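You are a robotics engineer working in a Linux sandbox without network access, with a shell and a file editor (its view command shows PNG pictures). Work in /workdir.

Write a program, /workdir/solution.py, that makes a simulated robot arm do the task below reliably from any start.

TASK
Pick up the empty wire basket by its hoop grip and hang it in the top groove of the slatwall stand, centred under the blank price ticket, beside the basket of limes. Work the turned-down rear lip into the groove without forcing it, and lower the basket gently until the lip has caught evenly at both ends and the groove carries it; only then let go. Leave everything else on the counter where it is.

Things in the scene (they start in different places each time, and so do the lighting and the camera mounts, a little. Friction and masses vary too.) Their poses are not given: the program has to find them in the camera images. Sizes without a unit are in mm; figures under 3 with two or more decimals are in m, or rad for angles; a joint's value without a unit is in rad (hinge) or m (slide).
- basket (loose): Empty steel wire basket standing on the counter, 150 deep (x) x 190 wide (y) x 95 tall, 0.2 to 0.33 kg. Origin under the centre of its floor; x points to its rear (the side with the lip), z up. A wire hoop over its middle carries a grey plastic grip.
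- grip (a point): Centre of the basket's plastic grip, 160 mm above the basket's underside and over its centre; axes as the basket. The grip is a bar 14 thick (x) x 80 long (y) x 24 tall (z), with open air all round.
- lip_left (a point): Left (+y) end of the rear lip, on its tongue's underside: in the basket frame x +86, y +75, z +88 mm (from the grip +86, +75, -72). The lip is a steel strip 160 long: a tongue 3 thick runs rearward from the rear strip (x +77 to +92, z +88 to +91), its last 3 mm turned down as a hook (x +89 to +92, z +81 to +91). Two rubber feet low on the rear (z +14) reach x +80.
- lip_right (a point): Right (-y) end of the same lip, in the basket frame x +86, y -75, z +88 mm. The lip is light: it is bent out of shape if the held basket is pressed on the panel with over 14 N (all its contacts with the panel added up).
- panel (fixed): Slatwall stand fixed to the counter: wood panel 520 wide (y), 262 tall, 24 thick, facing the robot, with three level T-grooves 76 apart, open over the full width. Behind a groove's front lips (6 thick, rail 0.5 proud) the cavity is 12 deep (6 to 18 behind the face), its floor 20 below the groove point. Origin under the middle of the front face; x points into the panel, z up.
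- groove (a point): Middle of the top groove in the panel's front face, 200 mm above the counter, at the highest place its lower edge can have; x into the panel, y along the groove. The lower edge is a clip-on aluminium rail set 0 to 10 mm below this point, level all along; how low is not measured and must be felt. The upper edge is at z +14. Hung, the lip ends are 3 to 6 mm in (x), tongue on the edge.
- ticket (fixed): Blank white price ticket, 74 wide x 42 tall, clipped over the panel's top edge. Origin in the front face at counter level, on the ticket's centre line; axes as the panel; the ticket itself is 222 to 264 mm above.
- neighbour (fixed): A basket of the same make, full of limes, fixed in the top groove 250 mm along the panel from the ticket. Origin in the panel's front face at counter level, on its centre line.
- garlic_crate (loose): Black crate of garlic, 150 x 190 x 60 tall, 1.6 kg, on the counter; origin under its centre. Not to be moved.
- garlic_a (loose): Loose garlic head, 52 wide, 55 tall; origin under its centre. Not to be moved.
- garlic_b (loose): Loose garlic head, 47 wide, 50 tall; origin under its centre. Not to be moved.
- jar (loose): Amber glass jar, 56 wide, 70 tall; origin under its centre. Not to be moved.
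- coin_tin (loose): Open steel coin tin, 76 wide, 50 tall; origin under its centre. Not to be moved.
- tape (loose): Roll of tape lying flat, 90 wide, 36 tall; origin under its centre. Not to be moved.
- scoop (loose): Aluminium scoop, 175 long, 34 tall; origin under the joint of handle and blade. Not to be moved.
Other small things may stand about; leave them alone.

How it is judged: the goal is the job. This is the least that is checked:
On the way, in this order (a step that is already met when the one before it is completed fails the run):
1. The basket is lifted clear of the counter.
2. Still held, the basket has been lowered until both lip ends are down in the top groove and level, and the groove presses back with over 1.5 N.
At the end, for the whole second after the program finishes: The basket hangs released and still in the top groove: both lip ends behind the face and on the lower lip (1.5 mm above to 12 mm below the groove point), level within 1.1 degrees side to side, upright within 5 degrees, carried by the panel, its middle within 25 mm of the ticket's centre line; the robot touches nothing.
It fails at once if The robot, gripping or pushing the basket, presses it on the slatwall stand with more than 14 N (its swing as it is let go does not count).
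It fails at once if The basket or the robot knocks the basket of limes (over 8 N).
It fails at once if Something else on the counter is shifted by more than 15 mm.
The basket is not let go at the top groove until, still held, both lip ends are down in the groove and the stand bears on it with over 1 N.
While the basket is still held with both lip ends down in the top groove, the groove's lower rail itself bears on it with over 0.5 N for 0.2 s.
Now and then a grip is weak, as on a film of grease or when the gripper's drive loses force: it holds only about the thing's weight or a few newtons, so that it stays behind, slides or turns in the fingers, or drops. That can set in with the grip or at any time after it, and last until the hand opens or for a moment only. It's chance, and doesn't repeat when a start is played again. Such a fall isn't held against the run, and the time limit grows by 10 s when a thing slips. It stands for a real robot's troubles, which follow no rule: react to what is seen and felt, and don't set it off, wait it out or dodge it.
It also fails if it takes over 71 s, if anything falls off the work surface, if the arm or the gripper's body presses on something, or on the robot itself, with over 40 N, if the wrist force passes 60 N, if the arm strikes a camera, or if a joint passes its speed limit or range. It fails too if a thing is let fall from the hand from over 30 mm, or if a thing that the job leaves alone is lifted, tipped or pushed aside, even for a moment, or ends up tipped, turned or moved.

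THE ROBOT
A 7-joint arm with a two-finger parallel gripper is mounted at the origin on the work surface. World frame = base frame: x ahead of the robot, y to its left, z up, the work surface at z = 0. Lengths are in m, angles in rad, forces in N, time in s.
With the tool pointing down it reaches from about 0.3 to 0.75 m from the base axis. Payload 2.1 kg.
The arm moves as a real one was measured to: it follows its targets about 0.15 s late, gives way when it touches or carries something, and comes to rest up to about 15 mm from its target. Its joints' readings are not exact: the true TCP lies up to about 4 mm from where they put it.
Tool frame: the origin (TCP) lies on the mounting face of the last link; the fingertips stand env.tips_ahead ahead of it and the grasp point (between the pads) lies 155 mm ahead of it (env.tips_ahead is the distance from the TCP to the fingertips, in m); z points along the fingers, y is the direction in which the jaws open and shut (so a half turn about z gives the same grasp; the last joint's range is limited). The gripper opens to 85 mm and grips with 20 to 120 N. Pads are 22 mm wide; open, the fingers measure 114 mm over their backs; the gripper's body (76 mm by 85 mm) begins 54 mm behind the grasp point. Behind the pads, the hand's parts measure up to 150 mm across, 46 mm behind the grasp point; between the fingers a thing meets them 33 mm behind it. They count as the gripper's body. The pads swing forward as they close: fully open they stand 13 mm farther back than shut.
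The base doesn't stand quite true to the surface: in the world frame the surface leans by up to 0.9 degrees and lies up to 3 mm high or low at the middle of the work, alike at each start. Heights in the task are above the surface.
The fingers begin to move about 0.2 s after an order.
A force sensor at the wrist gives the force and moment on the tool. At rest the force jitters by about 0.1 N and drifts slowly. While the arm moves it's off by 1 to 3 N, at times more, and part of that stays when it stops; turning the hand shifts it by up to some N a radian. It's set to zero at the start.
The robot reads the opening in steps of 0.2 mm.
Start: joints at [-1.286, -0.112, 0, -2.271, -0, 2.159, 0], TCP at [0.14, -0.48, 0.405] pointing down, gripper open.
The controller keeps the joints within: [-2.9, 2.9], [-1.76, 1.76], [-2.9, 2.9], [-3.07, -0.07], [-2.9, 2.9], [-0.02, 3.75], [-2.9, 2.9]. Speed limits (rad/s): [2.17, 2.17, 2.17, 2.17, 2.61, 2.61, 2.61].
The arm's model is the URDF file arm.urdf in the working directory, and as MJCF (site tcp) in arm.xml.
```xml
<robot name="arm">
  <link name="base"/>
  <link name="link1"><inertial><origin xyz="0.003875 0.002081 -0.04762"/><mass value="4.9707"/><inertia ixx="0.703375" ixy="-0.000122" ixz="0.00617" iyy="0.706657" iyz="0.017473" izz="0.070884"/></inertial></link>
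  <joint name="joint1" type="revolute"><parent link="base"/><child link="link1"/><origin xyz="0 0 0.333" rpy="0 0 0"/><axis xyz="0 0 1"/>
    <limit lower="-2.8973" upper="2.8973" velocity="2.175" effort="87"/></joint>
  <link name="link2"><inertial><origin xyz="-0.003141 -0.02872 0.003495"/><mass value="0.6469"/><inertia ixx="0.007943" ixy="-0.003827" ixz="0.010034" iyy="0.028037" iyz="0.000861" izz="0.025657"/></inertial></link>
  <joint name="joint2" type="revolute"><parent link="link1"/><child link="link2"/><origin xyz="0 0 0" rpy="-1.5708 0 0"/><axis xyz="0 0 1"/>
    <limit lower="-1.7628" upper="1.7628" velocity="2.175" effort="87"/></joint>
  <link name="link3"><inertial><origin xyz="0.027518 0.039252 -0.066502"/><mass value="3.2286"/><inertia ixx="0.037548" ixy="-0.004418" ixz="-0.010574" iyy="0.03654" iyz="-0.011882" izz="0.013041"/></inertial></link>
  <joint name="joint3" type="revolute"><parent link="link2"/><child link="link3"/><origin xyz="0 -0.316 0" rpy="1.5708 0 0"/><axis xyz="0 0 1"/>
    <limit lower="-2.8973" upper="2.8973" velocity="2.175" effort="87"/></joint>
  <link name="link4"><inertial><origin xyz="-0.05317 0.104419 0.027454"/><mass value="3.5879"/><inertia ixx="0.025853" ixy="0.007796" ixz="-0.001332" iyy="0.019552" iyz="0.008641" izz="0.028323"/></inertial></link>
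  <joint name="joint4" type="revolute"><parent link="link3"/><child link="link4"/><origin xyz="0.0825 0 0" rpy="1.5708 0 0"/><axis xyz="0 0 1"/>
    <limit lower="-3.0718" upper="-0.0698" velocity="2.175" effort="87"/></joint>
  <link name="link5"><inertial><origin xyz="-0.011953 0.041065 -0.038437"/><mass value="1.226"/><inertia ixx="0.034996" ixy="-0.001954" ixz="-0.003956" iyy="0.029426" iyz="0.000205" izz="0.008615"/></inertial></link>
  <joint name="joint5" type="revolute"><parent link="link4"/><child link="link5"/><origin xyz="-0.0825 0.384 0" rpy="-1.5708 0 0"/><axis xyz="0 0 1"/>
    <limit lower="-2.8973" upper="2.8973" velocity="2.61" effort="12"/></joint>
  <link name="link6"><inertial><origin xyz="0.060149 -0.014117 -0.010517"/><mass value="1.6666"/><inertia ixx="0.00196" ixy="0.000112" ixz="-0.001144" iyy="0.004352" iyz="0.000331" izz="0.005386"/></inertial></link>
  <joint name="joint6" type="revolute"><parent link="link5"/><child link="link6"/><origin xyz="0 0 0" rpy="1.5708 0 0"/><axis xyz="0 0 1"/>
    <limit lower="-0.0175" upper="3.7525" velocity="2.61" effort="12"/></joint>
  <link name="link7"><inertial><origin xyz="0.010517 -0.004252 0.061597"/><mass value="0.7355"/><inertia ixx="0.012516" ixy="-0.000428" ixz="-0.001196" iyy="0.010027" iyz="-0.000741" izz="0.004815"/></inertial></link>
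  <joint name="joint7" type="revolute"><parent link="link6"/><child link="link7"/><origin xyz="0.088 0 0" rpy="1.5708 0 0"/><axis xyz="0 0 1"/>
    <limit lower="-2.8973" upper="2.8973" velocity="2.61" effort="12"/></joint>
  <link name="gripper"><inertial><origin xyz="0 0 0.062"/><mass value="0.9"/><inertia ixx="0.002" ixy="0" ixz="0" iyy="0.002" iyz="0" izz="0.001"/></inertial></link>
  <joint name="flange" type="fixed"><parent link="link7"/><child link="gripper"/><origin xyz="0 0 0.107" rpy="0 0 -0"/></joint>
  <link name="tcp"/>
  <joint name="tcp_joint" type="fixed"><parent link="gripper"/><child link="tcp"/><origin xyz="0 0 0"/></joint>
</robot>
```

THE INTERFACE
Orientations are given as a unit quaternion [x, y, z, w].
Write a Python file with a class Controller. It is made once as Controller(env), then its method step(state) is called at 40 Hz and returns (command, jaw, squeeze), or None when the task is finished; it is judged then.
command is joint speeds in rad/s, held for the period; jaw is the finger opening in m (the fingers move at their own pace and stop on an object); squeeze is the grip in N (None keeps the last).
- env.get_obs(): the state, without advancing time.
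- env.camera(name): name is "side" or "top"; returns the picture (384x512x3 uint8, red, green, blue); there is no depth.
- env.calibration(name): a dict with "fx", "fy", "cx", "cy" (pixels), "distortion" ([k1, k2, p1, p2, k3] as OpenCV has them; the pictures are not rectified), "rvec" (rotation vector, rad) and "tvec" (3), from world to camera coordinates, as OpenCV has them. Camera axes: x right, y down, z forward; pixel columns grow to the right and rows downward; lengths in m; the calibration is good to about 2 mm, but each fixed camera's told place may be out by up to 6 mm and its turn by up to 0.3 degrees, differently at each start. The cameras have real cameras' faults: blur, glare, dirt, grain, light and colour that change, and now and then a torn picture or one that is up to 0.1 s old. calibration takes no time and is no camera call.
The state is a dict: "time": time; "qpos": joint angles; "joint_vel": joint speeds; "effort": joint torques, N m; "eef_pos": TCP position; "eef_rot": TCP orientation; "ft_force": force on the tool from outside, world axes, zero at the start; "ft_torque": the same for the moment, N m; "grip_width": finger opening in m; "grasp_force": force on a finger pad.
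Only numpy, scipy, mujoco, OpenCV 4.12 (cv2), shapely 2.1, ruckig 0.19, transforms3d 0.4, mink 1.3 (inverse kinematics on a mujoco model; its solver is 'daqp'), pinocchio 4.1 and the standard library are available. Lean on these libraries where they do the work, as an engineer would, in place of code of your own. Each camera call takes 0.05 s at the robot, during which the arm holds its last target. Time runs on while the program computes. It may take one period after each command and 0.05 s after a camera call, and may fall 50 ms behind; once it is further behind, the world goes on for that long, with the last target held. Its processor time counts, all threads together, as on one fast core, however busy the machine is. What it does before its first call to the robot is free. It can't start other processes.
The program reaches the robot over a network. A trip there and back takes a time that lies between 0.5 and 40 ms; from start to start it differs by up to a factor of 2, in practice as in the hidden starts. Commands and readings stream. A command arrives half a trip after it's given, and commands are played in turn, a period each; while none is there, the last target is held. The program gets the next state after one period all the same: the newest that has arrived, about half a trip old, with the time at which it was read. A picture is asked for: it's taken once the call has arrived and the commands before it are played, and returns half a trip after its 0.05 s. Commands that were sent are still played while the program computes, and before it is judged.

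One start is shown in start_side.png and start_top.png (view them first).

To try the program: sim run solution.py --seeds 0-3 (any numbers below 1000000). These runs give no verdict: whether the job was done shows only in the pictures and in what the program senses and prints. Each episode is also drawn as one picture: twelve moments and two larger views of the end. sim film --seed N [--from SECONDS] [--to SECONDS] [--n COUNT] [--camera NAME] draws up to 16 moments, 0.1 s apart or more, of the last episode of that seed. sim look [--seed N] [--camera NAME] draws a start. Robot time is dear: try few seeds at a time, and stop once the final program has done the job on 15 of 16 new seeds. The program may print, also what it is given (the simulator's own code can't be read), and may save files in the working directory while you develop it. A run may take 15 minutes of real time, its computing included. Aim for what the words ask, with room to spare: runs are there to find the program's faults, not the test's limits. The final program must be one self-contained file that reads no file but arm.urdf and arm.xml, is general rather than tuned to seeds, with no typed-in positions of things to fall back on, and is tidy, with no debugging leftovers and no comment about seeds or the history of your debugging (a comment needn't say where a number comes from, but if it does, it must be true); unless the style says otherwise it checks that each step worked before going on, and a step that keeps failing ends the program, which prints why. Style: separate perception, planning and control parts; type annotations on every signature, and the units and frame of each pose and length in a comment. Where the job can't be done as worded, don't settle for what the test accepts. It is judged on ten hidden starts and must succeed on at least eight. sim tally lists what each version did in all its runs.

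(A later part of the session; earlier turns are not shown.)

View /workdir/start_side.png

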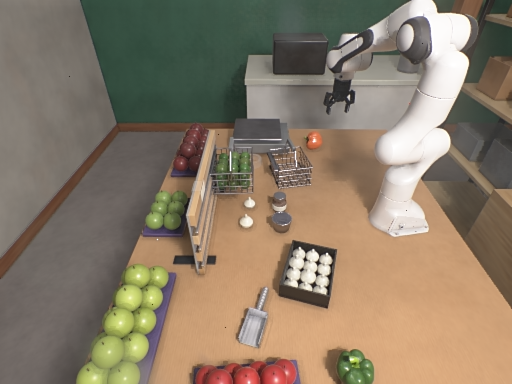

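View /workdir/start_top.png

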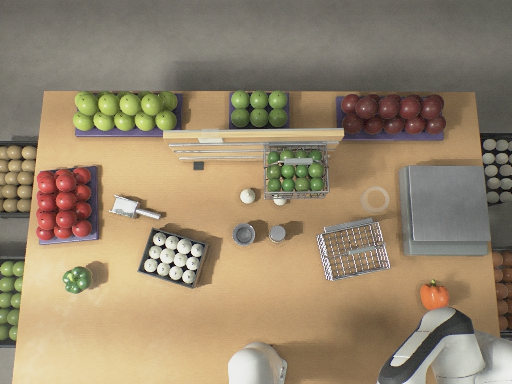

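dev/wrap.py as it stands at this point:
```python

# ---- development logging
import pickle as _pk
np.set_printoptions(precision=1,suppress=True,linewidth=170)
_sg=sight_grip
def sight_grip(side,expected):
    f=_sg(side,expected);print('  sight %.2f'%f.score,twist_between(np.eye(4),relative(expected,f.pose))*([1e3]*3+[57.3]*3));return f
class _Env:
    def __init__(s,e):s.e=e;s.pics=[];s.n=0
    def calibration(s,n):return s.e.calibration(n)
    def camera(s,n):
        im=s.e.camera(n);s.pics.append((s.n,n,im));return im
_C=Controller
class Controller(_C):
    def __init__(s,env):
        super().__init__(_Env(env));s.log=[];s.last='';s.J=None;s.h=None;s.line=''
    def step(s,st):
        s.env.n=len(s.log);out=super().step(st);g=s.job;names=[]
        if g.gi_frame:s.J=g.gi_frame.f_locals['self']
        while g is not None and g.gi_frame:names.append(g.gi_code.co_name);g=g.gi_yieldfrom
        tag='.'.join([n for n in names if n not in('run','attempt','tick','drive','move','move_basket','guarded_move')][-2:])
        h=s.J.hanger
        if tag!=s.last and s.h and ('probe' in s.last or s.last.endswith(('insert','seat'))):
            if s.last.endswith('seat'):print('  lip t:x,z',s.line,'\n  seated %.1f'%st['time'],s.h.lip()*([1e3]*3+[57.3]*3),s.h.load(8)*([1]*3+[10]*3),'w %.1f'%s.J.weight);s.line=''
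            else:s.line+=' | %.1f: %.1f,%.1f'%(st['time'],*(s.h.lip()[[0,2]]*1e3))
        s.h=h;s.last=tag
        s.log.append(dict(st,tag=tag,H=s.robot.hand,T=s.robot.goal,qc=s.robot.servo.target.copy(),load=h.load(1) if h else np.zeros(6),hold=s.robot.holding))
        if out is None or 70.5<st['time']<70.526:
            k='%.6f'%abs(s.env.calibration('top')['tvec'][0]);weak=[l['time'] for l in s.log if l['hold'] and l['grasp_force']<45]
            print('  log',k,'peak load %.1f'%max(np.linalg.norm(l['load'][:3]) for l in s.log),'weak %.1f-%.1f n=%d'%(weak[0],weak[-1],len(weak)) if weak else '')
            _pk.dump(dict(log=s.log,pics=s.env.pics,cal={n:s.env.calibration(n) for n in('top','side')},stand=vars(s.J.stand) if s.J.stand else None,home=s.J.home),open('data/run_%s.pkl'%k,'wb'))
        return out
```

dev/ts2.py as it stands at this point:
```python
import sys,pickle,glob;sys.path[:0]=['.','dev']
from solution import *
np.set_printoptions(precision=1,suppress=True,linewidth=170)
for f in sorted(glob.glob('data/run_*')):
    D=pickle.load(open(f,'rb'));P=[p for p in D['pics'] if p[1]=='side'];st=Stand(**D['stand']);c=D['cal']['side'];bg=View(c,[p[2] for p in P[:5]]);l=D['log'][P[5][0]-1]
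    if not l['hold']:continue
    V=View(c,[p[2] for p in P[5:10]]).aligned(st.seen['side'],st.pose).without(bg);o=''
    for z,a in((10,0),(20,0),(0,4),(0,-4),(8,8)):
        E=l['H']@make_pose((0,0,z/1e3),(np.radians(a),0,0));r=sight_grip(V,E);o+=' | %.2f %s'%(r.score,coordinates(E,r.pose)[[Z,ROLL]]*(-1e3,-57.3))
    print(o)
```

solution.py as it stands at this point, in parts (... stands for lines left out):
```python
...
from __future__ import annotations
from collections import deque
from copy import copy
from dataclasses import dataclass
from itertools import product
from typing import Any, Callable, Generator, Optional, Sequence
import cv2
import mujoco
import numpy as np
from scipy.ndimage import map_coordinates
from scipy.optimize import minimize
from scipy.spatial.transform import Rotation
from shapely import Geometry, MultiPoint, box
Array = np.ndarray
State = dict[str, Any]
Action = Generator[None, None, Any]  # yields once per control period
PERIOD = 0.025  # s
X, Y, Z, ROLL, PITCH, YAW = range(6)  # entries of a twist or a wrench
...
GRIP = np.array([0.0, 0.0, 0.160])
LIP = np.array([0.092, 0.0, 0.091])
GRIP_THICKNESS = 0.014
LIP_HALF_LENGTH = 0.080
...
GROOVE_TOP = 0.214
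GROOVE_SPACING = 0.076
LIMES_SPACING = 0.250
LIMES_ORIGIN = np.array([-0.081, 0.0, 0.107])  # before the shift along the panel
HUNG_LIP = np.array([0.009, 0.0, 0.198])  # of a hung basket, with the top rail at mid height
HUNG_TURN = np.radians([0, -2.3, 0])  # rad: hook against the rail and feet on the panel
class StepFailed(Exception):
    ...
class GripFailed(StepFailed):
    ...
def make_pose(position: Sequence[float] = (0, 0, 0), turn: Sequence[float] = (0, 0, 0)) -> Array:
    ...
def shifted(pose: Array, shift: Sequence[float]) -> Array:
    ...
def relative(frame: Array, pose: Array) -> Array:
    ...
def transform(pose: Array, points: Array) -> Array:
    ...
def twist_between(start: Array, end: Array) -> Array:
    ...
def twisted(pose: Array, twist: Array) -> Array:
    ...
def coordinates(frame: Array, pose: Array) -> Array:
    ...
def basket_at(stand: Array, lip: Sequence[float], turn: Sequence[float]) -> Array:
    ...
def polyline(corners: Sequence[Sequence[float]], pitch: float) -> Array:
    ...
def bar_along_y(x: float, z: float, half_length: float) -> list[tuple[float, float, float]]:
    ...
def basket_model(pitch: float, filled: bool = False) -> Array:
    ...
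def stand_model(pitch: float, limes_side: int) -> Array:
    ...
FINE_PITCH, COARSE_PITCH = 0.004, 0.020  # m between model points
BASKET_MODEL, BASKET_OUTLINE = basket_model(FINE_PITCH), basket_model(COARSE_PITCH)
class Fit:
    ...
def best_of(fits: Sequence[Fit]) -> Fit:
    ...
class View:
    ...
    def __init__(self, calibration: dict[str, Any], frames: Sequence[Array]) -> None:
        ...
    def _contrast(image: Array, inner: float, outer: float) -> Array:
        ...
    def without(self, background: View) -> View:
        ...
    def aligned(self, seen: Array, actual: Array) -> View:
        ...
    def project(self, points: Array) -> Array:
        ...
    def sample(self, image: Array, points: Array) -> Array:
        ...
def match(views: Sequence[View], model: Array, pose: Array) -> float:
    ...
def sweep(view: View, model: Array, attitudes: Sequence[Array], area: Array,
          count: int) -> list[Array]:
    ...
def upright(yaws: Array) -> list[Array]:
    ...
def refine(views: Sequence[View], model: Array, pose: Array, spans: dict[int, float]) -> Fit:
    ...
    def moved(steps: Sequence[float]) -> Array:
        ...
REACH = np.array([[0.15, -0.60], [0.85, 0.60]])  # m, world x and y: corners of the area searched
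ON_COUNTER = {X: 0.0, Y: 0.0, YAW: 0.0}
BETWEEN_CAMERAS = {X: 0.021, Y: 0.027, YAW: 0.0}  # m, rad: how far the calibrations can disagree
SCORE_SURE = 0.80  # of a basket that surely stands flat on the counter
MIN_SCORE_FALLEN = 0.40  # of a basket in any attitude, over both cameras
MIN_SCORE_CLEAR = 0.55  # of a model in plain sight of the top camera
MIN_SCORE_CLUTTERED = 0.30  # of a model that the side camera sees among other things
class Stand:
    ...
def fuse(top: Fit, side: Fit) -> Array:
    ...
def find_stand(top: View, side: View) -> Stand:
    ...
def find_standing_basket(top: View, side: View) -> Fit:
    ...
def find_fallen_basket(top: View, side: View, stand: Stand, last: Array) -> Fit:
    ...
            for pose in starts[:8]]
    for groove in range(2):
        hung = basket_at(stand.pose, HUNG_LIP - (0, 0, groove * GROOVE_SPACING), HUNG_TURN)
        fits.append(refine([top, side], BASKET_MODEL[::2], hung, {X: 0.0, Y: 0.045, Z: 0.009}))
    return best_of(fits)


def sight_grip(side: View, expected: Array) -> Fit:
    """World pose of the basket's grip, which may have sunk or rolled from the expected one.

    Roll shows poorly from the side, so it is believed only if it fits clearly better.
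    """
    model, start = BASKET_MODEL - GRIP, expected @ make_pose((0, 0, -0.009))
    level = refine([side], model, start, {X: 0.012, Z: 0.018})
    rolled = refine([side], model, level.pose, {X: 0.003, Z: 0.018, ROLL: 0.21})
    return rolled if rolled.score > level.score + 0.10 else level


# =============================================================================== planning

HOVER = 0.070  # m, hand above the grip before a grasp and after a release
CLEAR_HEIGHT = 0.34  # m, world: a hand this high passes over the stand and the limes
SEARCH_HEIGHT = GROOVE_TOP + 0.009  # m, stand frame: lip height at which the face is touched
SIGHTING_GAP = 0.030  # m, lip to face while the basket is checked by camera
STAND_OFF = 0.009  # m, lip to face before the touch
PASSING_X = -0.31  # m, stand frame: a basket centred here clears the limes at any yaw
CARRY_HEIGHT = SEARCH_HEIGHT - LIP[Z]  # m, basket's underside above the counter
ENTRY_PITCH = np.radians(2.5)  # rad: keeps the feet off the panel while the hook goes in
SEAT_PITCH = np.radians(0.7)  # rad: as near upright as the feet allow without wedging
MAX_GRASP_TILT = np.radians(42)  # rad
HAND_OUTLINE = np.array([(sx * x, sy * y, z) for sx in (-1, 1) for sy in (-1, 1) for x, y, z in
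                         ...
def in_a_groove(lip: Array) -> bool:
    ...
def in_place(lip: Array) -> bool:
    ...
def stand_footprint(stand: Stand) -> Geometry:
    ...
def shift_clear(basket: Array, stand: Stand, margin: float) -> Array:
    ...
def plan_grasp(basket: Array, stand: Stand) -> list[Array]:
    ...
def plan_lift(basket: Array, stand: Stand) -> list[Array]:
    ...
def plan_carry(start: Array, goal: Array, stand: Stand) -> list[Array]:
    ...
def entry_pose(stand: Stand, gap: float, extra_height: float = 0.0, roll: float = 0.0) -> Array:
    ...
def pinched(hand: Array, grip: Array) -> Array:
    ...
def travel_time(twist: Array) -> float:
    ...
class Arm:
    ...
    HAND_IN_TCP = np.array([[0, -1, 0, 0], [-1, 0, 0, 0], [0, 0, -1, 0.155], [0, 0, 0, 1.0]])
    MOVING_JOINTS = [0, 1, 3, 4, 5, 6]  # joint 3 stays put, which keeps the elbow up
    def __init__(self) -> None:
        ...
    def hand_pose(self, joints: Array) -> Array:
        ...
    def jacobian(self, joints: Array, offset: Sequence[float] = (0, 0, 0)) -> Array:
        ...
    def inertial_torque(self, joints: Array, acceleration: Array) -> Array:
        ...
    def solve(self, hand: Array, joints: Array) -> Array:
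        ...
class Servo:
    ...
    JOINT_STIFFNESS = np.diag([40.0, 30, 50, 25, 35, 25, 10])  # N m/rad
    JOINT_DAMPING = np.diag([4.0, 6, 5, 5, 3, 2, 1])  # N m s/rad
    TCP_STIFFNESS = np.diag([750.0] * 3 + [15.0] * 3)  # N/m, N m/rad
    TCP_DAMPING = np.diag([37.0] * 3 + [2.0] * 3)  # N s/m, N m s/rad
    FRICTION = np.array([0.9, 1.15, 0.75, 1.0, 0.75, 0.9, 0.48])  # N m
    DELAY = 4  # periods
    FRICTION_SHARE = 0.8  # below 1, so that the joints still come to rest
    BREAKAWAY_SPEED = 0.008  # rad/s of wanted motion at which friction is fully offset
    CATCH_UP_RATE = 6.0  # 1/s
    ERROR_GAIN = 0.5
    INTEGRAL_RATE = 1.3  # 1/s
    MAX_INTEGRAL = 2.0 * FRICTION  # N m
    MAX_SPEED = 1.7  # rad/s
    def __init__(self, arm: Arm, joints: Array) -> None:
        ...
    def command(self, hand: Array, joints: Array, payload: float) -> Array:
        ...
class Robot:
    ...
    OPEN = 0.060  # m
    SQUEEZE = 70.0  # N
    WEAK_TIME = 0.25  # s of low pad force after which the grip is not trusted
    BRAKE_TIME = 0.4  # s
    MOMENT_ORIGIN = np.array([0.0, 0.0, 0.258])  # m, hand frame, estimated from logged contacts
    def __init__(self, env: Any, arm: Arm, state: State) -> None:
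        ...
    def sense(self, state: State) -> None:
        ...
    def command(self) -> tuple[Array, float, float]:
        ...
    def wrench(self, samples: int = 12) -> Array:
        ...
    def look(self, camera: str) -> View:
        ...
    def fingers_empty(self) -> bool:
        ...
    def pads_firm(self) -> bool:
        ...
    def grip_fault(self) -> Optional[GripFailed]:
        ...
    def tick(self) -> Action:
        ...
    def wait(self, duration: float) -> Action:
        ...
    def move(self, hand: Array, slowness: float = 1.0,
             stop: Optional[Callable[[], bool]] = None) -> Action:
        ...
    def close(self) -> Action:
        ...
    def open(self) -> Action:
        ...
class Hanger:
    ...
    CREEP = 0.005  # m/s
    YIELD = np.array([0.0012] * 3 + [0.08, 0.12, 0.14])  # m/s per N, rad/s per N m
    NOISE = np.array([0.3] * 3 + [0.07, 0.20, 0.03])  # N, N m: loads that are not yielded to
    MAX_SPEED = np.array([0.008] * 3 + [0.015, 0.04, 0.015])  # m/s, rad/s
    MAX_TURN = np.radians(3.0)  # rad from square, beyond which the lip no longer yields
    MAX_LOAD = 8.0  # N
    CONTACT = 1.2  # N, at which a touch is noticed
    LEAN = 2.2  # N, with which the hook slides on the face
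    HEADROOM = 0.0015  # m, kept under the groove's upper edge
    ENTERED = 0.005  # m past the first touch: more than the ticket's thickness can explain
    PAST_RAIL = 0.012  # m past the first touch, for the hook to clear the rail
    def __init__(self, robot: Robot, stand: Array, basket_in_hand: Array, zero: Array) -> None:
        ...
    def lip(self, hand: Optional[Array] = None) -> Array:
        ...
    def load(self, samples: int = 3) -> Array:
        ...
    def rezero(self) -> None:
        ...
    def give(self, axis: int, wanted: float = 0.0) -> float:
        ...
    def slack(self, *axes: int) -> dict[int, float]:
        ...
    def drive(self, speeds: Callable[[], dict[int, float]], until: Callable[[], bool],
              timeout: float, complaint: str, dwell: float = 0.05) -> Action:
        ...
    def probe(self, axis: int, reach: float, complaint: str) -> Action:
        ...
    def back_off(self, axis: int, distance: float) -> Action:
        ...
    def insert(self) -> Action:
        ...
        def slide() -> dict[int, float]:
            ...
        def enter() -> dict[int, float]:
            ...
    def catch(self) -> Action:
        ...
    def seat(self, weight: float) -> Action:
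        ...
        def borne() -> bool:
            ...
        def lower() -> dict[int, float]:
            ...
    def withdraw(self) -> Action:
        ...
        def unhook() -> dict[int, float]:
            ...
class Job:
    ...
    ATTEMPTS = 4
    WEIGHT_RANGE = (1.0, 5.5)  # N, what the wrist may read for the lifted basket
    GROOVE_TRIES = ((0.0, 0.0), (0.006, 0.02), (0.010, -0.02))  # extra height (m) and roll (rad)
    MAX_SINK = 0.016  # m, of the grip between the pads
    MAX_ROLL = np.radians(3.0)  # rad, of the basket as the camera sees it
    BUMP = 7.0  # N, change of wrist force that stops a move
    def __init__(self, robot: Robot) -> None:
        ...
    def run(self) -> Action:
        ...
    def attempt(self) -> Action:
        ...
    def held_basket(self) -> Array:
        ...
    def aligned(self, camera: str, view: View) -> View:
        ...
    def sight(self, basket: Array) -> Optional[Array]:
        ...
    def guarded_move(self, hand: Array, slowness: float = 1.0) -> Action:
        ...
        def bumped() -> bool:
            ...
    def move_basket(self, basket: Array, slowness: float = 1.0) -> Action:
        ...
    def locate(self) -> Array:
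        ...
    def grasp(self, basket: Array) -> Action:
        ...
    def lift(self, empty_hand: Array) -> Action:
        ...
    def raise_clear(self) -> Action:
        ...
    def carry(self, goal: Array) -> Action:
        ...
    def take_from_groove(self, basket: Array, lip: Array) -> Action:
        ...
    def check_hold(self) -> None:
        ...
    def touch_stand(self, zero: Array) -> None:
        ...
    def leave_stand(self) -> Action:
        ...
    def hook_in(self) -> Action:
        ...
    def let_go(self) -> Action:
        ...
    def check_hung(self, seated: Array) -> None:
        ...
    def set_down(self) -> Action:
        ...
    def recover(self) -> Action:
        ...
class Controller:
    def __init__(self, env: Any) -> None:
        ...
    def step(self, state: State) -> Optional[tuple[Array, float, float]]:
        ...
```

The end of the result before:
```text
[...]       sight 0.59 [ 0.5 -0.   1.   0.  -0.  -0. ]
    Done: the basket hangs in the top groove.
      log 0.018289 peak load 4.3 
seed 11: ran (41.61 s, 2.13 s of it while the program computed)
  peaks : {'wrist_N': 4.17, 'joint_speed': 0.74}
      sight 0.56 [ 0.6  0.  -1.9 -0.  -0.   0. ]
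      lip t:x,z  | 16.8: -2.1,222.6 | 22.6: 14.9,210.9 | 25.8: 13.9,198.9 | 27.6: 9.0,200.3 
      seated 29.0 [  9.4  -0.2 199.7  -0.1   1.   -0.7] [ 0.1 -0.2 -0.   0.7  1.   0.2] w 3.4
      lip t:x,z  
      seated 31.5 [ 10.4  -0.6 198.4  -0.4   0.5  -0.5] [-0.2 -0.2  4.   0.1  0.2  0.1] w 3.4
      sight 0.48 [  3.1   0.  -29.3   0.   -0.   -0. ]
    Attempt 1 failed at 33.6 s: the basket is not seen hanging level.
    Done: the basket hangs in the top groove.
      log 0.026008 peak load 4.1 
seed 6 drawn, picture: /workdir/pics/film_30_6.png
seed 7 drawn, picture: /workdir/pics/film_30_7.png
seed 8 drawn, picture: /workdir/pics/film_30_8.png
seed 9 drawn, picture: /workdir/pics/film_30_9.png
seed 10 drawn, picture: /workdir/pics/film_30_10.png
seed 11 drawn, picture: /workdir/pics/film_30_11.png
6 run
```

```bash
cd /workdir; python3 - <<'E'
s=open('solution.py').read()
def between(a,b,new):
    global s
    i=s.index(a);j=s.index(b,i);s=s[:i]+new+s[j:]
between("def sight_grip(","# ====",'''def sight_grip(side: View, expected: Array) -> Fit:
    """World pose of the basket's grip, which may have sunk or rolled from the expected one.

    The wires repeat, so a large sink or a roll is believed only if it fits clearly better.
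    """
    model = BASKET_MODEL - GRIP
    best = refine([side], model, expected, {X: 0.012, Z: 0.009})
    sunk = refine([side], model, expected @ make_pose((0, 0, -0.018)), {X: 0.012, Z: 0.009})
    if sunk.score > best.score + 0.08:
        best = sunk
    rolled = refine([side], model, best.pose, {X: 0.003, Z: 0.018, ROLL: 0.21})
    return rolled if rolled.score > best.score + 0.12 else best


''')
open('solution.py','w').write(s)
s=open('dev/wrap.py').read()
s=s.replace("if s.last.endswith('seat'):print","if tag.startswith('seat'):pass\n            elif s.last.endswith('seat'):print")
open('dev/wrap.py','w').write(s)
E
cat > dev/ts3.py <<'E'
import sys,pickle,glob;sys.path[:0]=['.','dev']
from solution import *
np.set_printoptions(precision=1,suppress=True,linewidth=170)
for f in sorted(glob.glob('data/run_*')):
    D=pickle.load(open(f,'rb'));P=[p for p in D['pics'] if p[1]=='side'];st=Stand(**D['stand']);c=D['cal']['side'];bg=View(c,[p[2] for p in P[:5]]);o=f[9:17]+' %d'%st.limes_side
    H=[l['H'] for l in D['log'] if l['tag']=='seat'][-1];lip=coordinates(st.pose,H@make_pose(LIP-GRIP))
    for k,E in((5,D['log'][P[5][0]-1]['H']),(10,basket_at(st.pose,(.009,0,lip[2]-.002),HUNG_TURN)@make_pose(GRIP))):
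      V0=View(c,[p[2] for p in P[k:k+5]]).aligned(st.seen['side'],st.pose)
      for V in([V0.without(bg)],[V0,V0.without(bg)]):
        m=BASKET_MODEL-GRIP;a=refine(V,m,E,{X:.012,Z:.009});b=refine(V,m,E@make_pose((0,0,-.018)),{X:.012,Z:.009});r=refine(V,m,a.pose,{X:.003,Z:.018,ROLL:.21})
        o+=' | %.2f %+.2f %+.2f z%.0f'%(a.score,b.score-a.score,r.score-a.score,coordinates(E,a.pose)[2]*1e3)
    print(o)
E
export OMP_NUM_THREADS=1; python3 dev/ts3.py; python3 dev/ts2.py; ROLL=2.8 python3 dev/osim.py 0 0
```

View /workdir/pics/z1.png

```text
0.008978 1 | 0.47 -0.06 +0.01 z2 | 0.47 -0.05 +0.01 z2 | 0.47 +0.02 +0.03 z5 | 0.47 -0.03 +0.01 z5
0.010013 1 | 0.55 +0.00 +0.00 z-3 | 0.48 +0.00 +0.00 z-4 | 0.43 -0.02 +0.01 z1 | 0.46 -0.03 +0.01 z1
0.013791 -1 | 0.53 -0.18 +0.02 z-2 | 0.53 +0.00 +0.02 z-2 | 0.53 -0.15 +0.04 z-0 | 0.58 -0.18 +0.04 z-0
0.018289 -1 | 0.62 -0.26 +0.00 z-2 | 0.65 -0.27 +0.00 z-2 | 0.59 -0.15 +0.00 z1 | 0.62 -0.20 +0.00 z1
0.021073 1 | 0.51 -0.00 +0.00 z-7 | 0.54 -0.00 +0.00 z-7 | 0.60 -0.00 +0.00 z-2 | 0.60 +0.00 +0.00 z-2
0.023790 1 | 0.64 +0.00 +0.00 z-2 | 0.62 +0.00 +0.00 z-2 | 0.61 -0.08 +0.00 z2 | 0.62 -0.12 +0.00 z2
0.026008 1 | 0.56 +0.00 +0.00 z-2 | 0.52 +0.00 +0.00 z-2 | 0.45 +0.03 +0.01 z1 | 0.49 -0.03 +0.01 z1
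0.033551 -1 | 0.53 -0.20 +0.00 z-1 | 0.57 -0.22 +0.00 z-1 | 0.56 -0.17 +0.00 z1 | 0.57 -0.19 +0.00 z1
0.040006 -1 | 0.65 +0.00 +0.00 z-4 | 0.67 +0.00 +0.00 z-4 | 0.67 -0.16 +0.02 z-2 | 0.66 -0.21 +0.02 z-2
 | 0.47 [7.9 0. ] | 0.47 [17.9  0. ] | 0.39 [3.6 0. ] | 0.39 [1.1 0. ] | 0.42 [10.9  0. ]
 | 0.55 [12.9 -0. ] | 0.55 [22.9 -0. ] | 0.49 [ 6.7 -0. ] | 0.49 [ 4.8 -0. ] | 0.51 [15.1  0. ]
 | 0.53 [12.2 -0. ] | 0.53 [22.2 -0. ] | 0.55 [3.8 4.9] | 0.55 [ 4.2 -3. ] | 0.55 [10.9  8.9]
 | 0.62 [12.  0.] | 0.62 [21.9  0. ] | 0.62 [2.  4.1] | 0.62 [ 2.4 -3.9] | 0.62 [8.9 8. ]
 | 0.51 [16.6 -0. ] | 0.51 [26.6 -0. ] | 0.43 [3.8 0. ] | 0.40 [ 7.8 -0. ] | 0.51 [13.3  7.7]
 | 0.64 [12.1  0. ] | 0.64 [22.1  0. ] | 0.53 [ 1.3 -0. ] | 0.64 [ 2.6 -3.7] | 0.57 [15.5  0. ]
 | 0.56 [11.9 -0. ] | 0.56 [21.9 -0. ] | 0.56 [2.3 4.4] | 0.56 [ 2.6 -3.6] | 0.50 [16.3 -0. ]
 | 0.53 [11.1  0. ] | 0.53 [21.1  0. ] | 0.53 [0.7 3.8] | 0.53 [ 0.8 -4.2] | 0.53 [7.7 7.8]
 | 0.65 [14.3  0. ] | 0.65 [24.3  0. ] | 0.65 [3.8 3.9] | 0.65 [ 4.4 -4.1] | 0.65 [10.8  7.9]
0 ok t=17.4 peak=5.2 drop=5.4 x=10.7 dz=3.3 rot=[-2.5   1.94 -0.26] F=[-0.78 -0.14  2.72]
```

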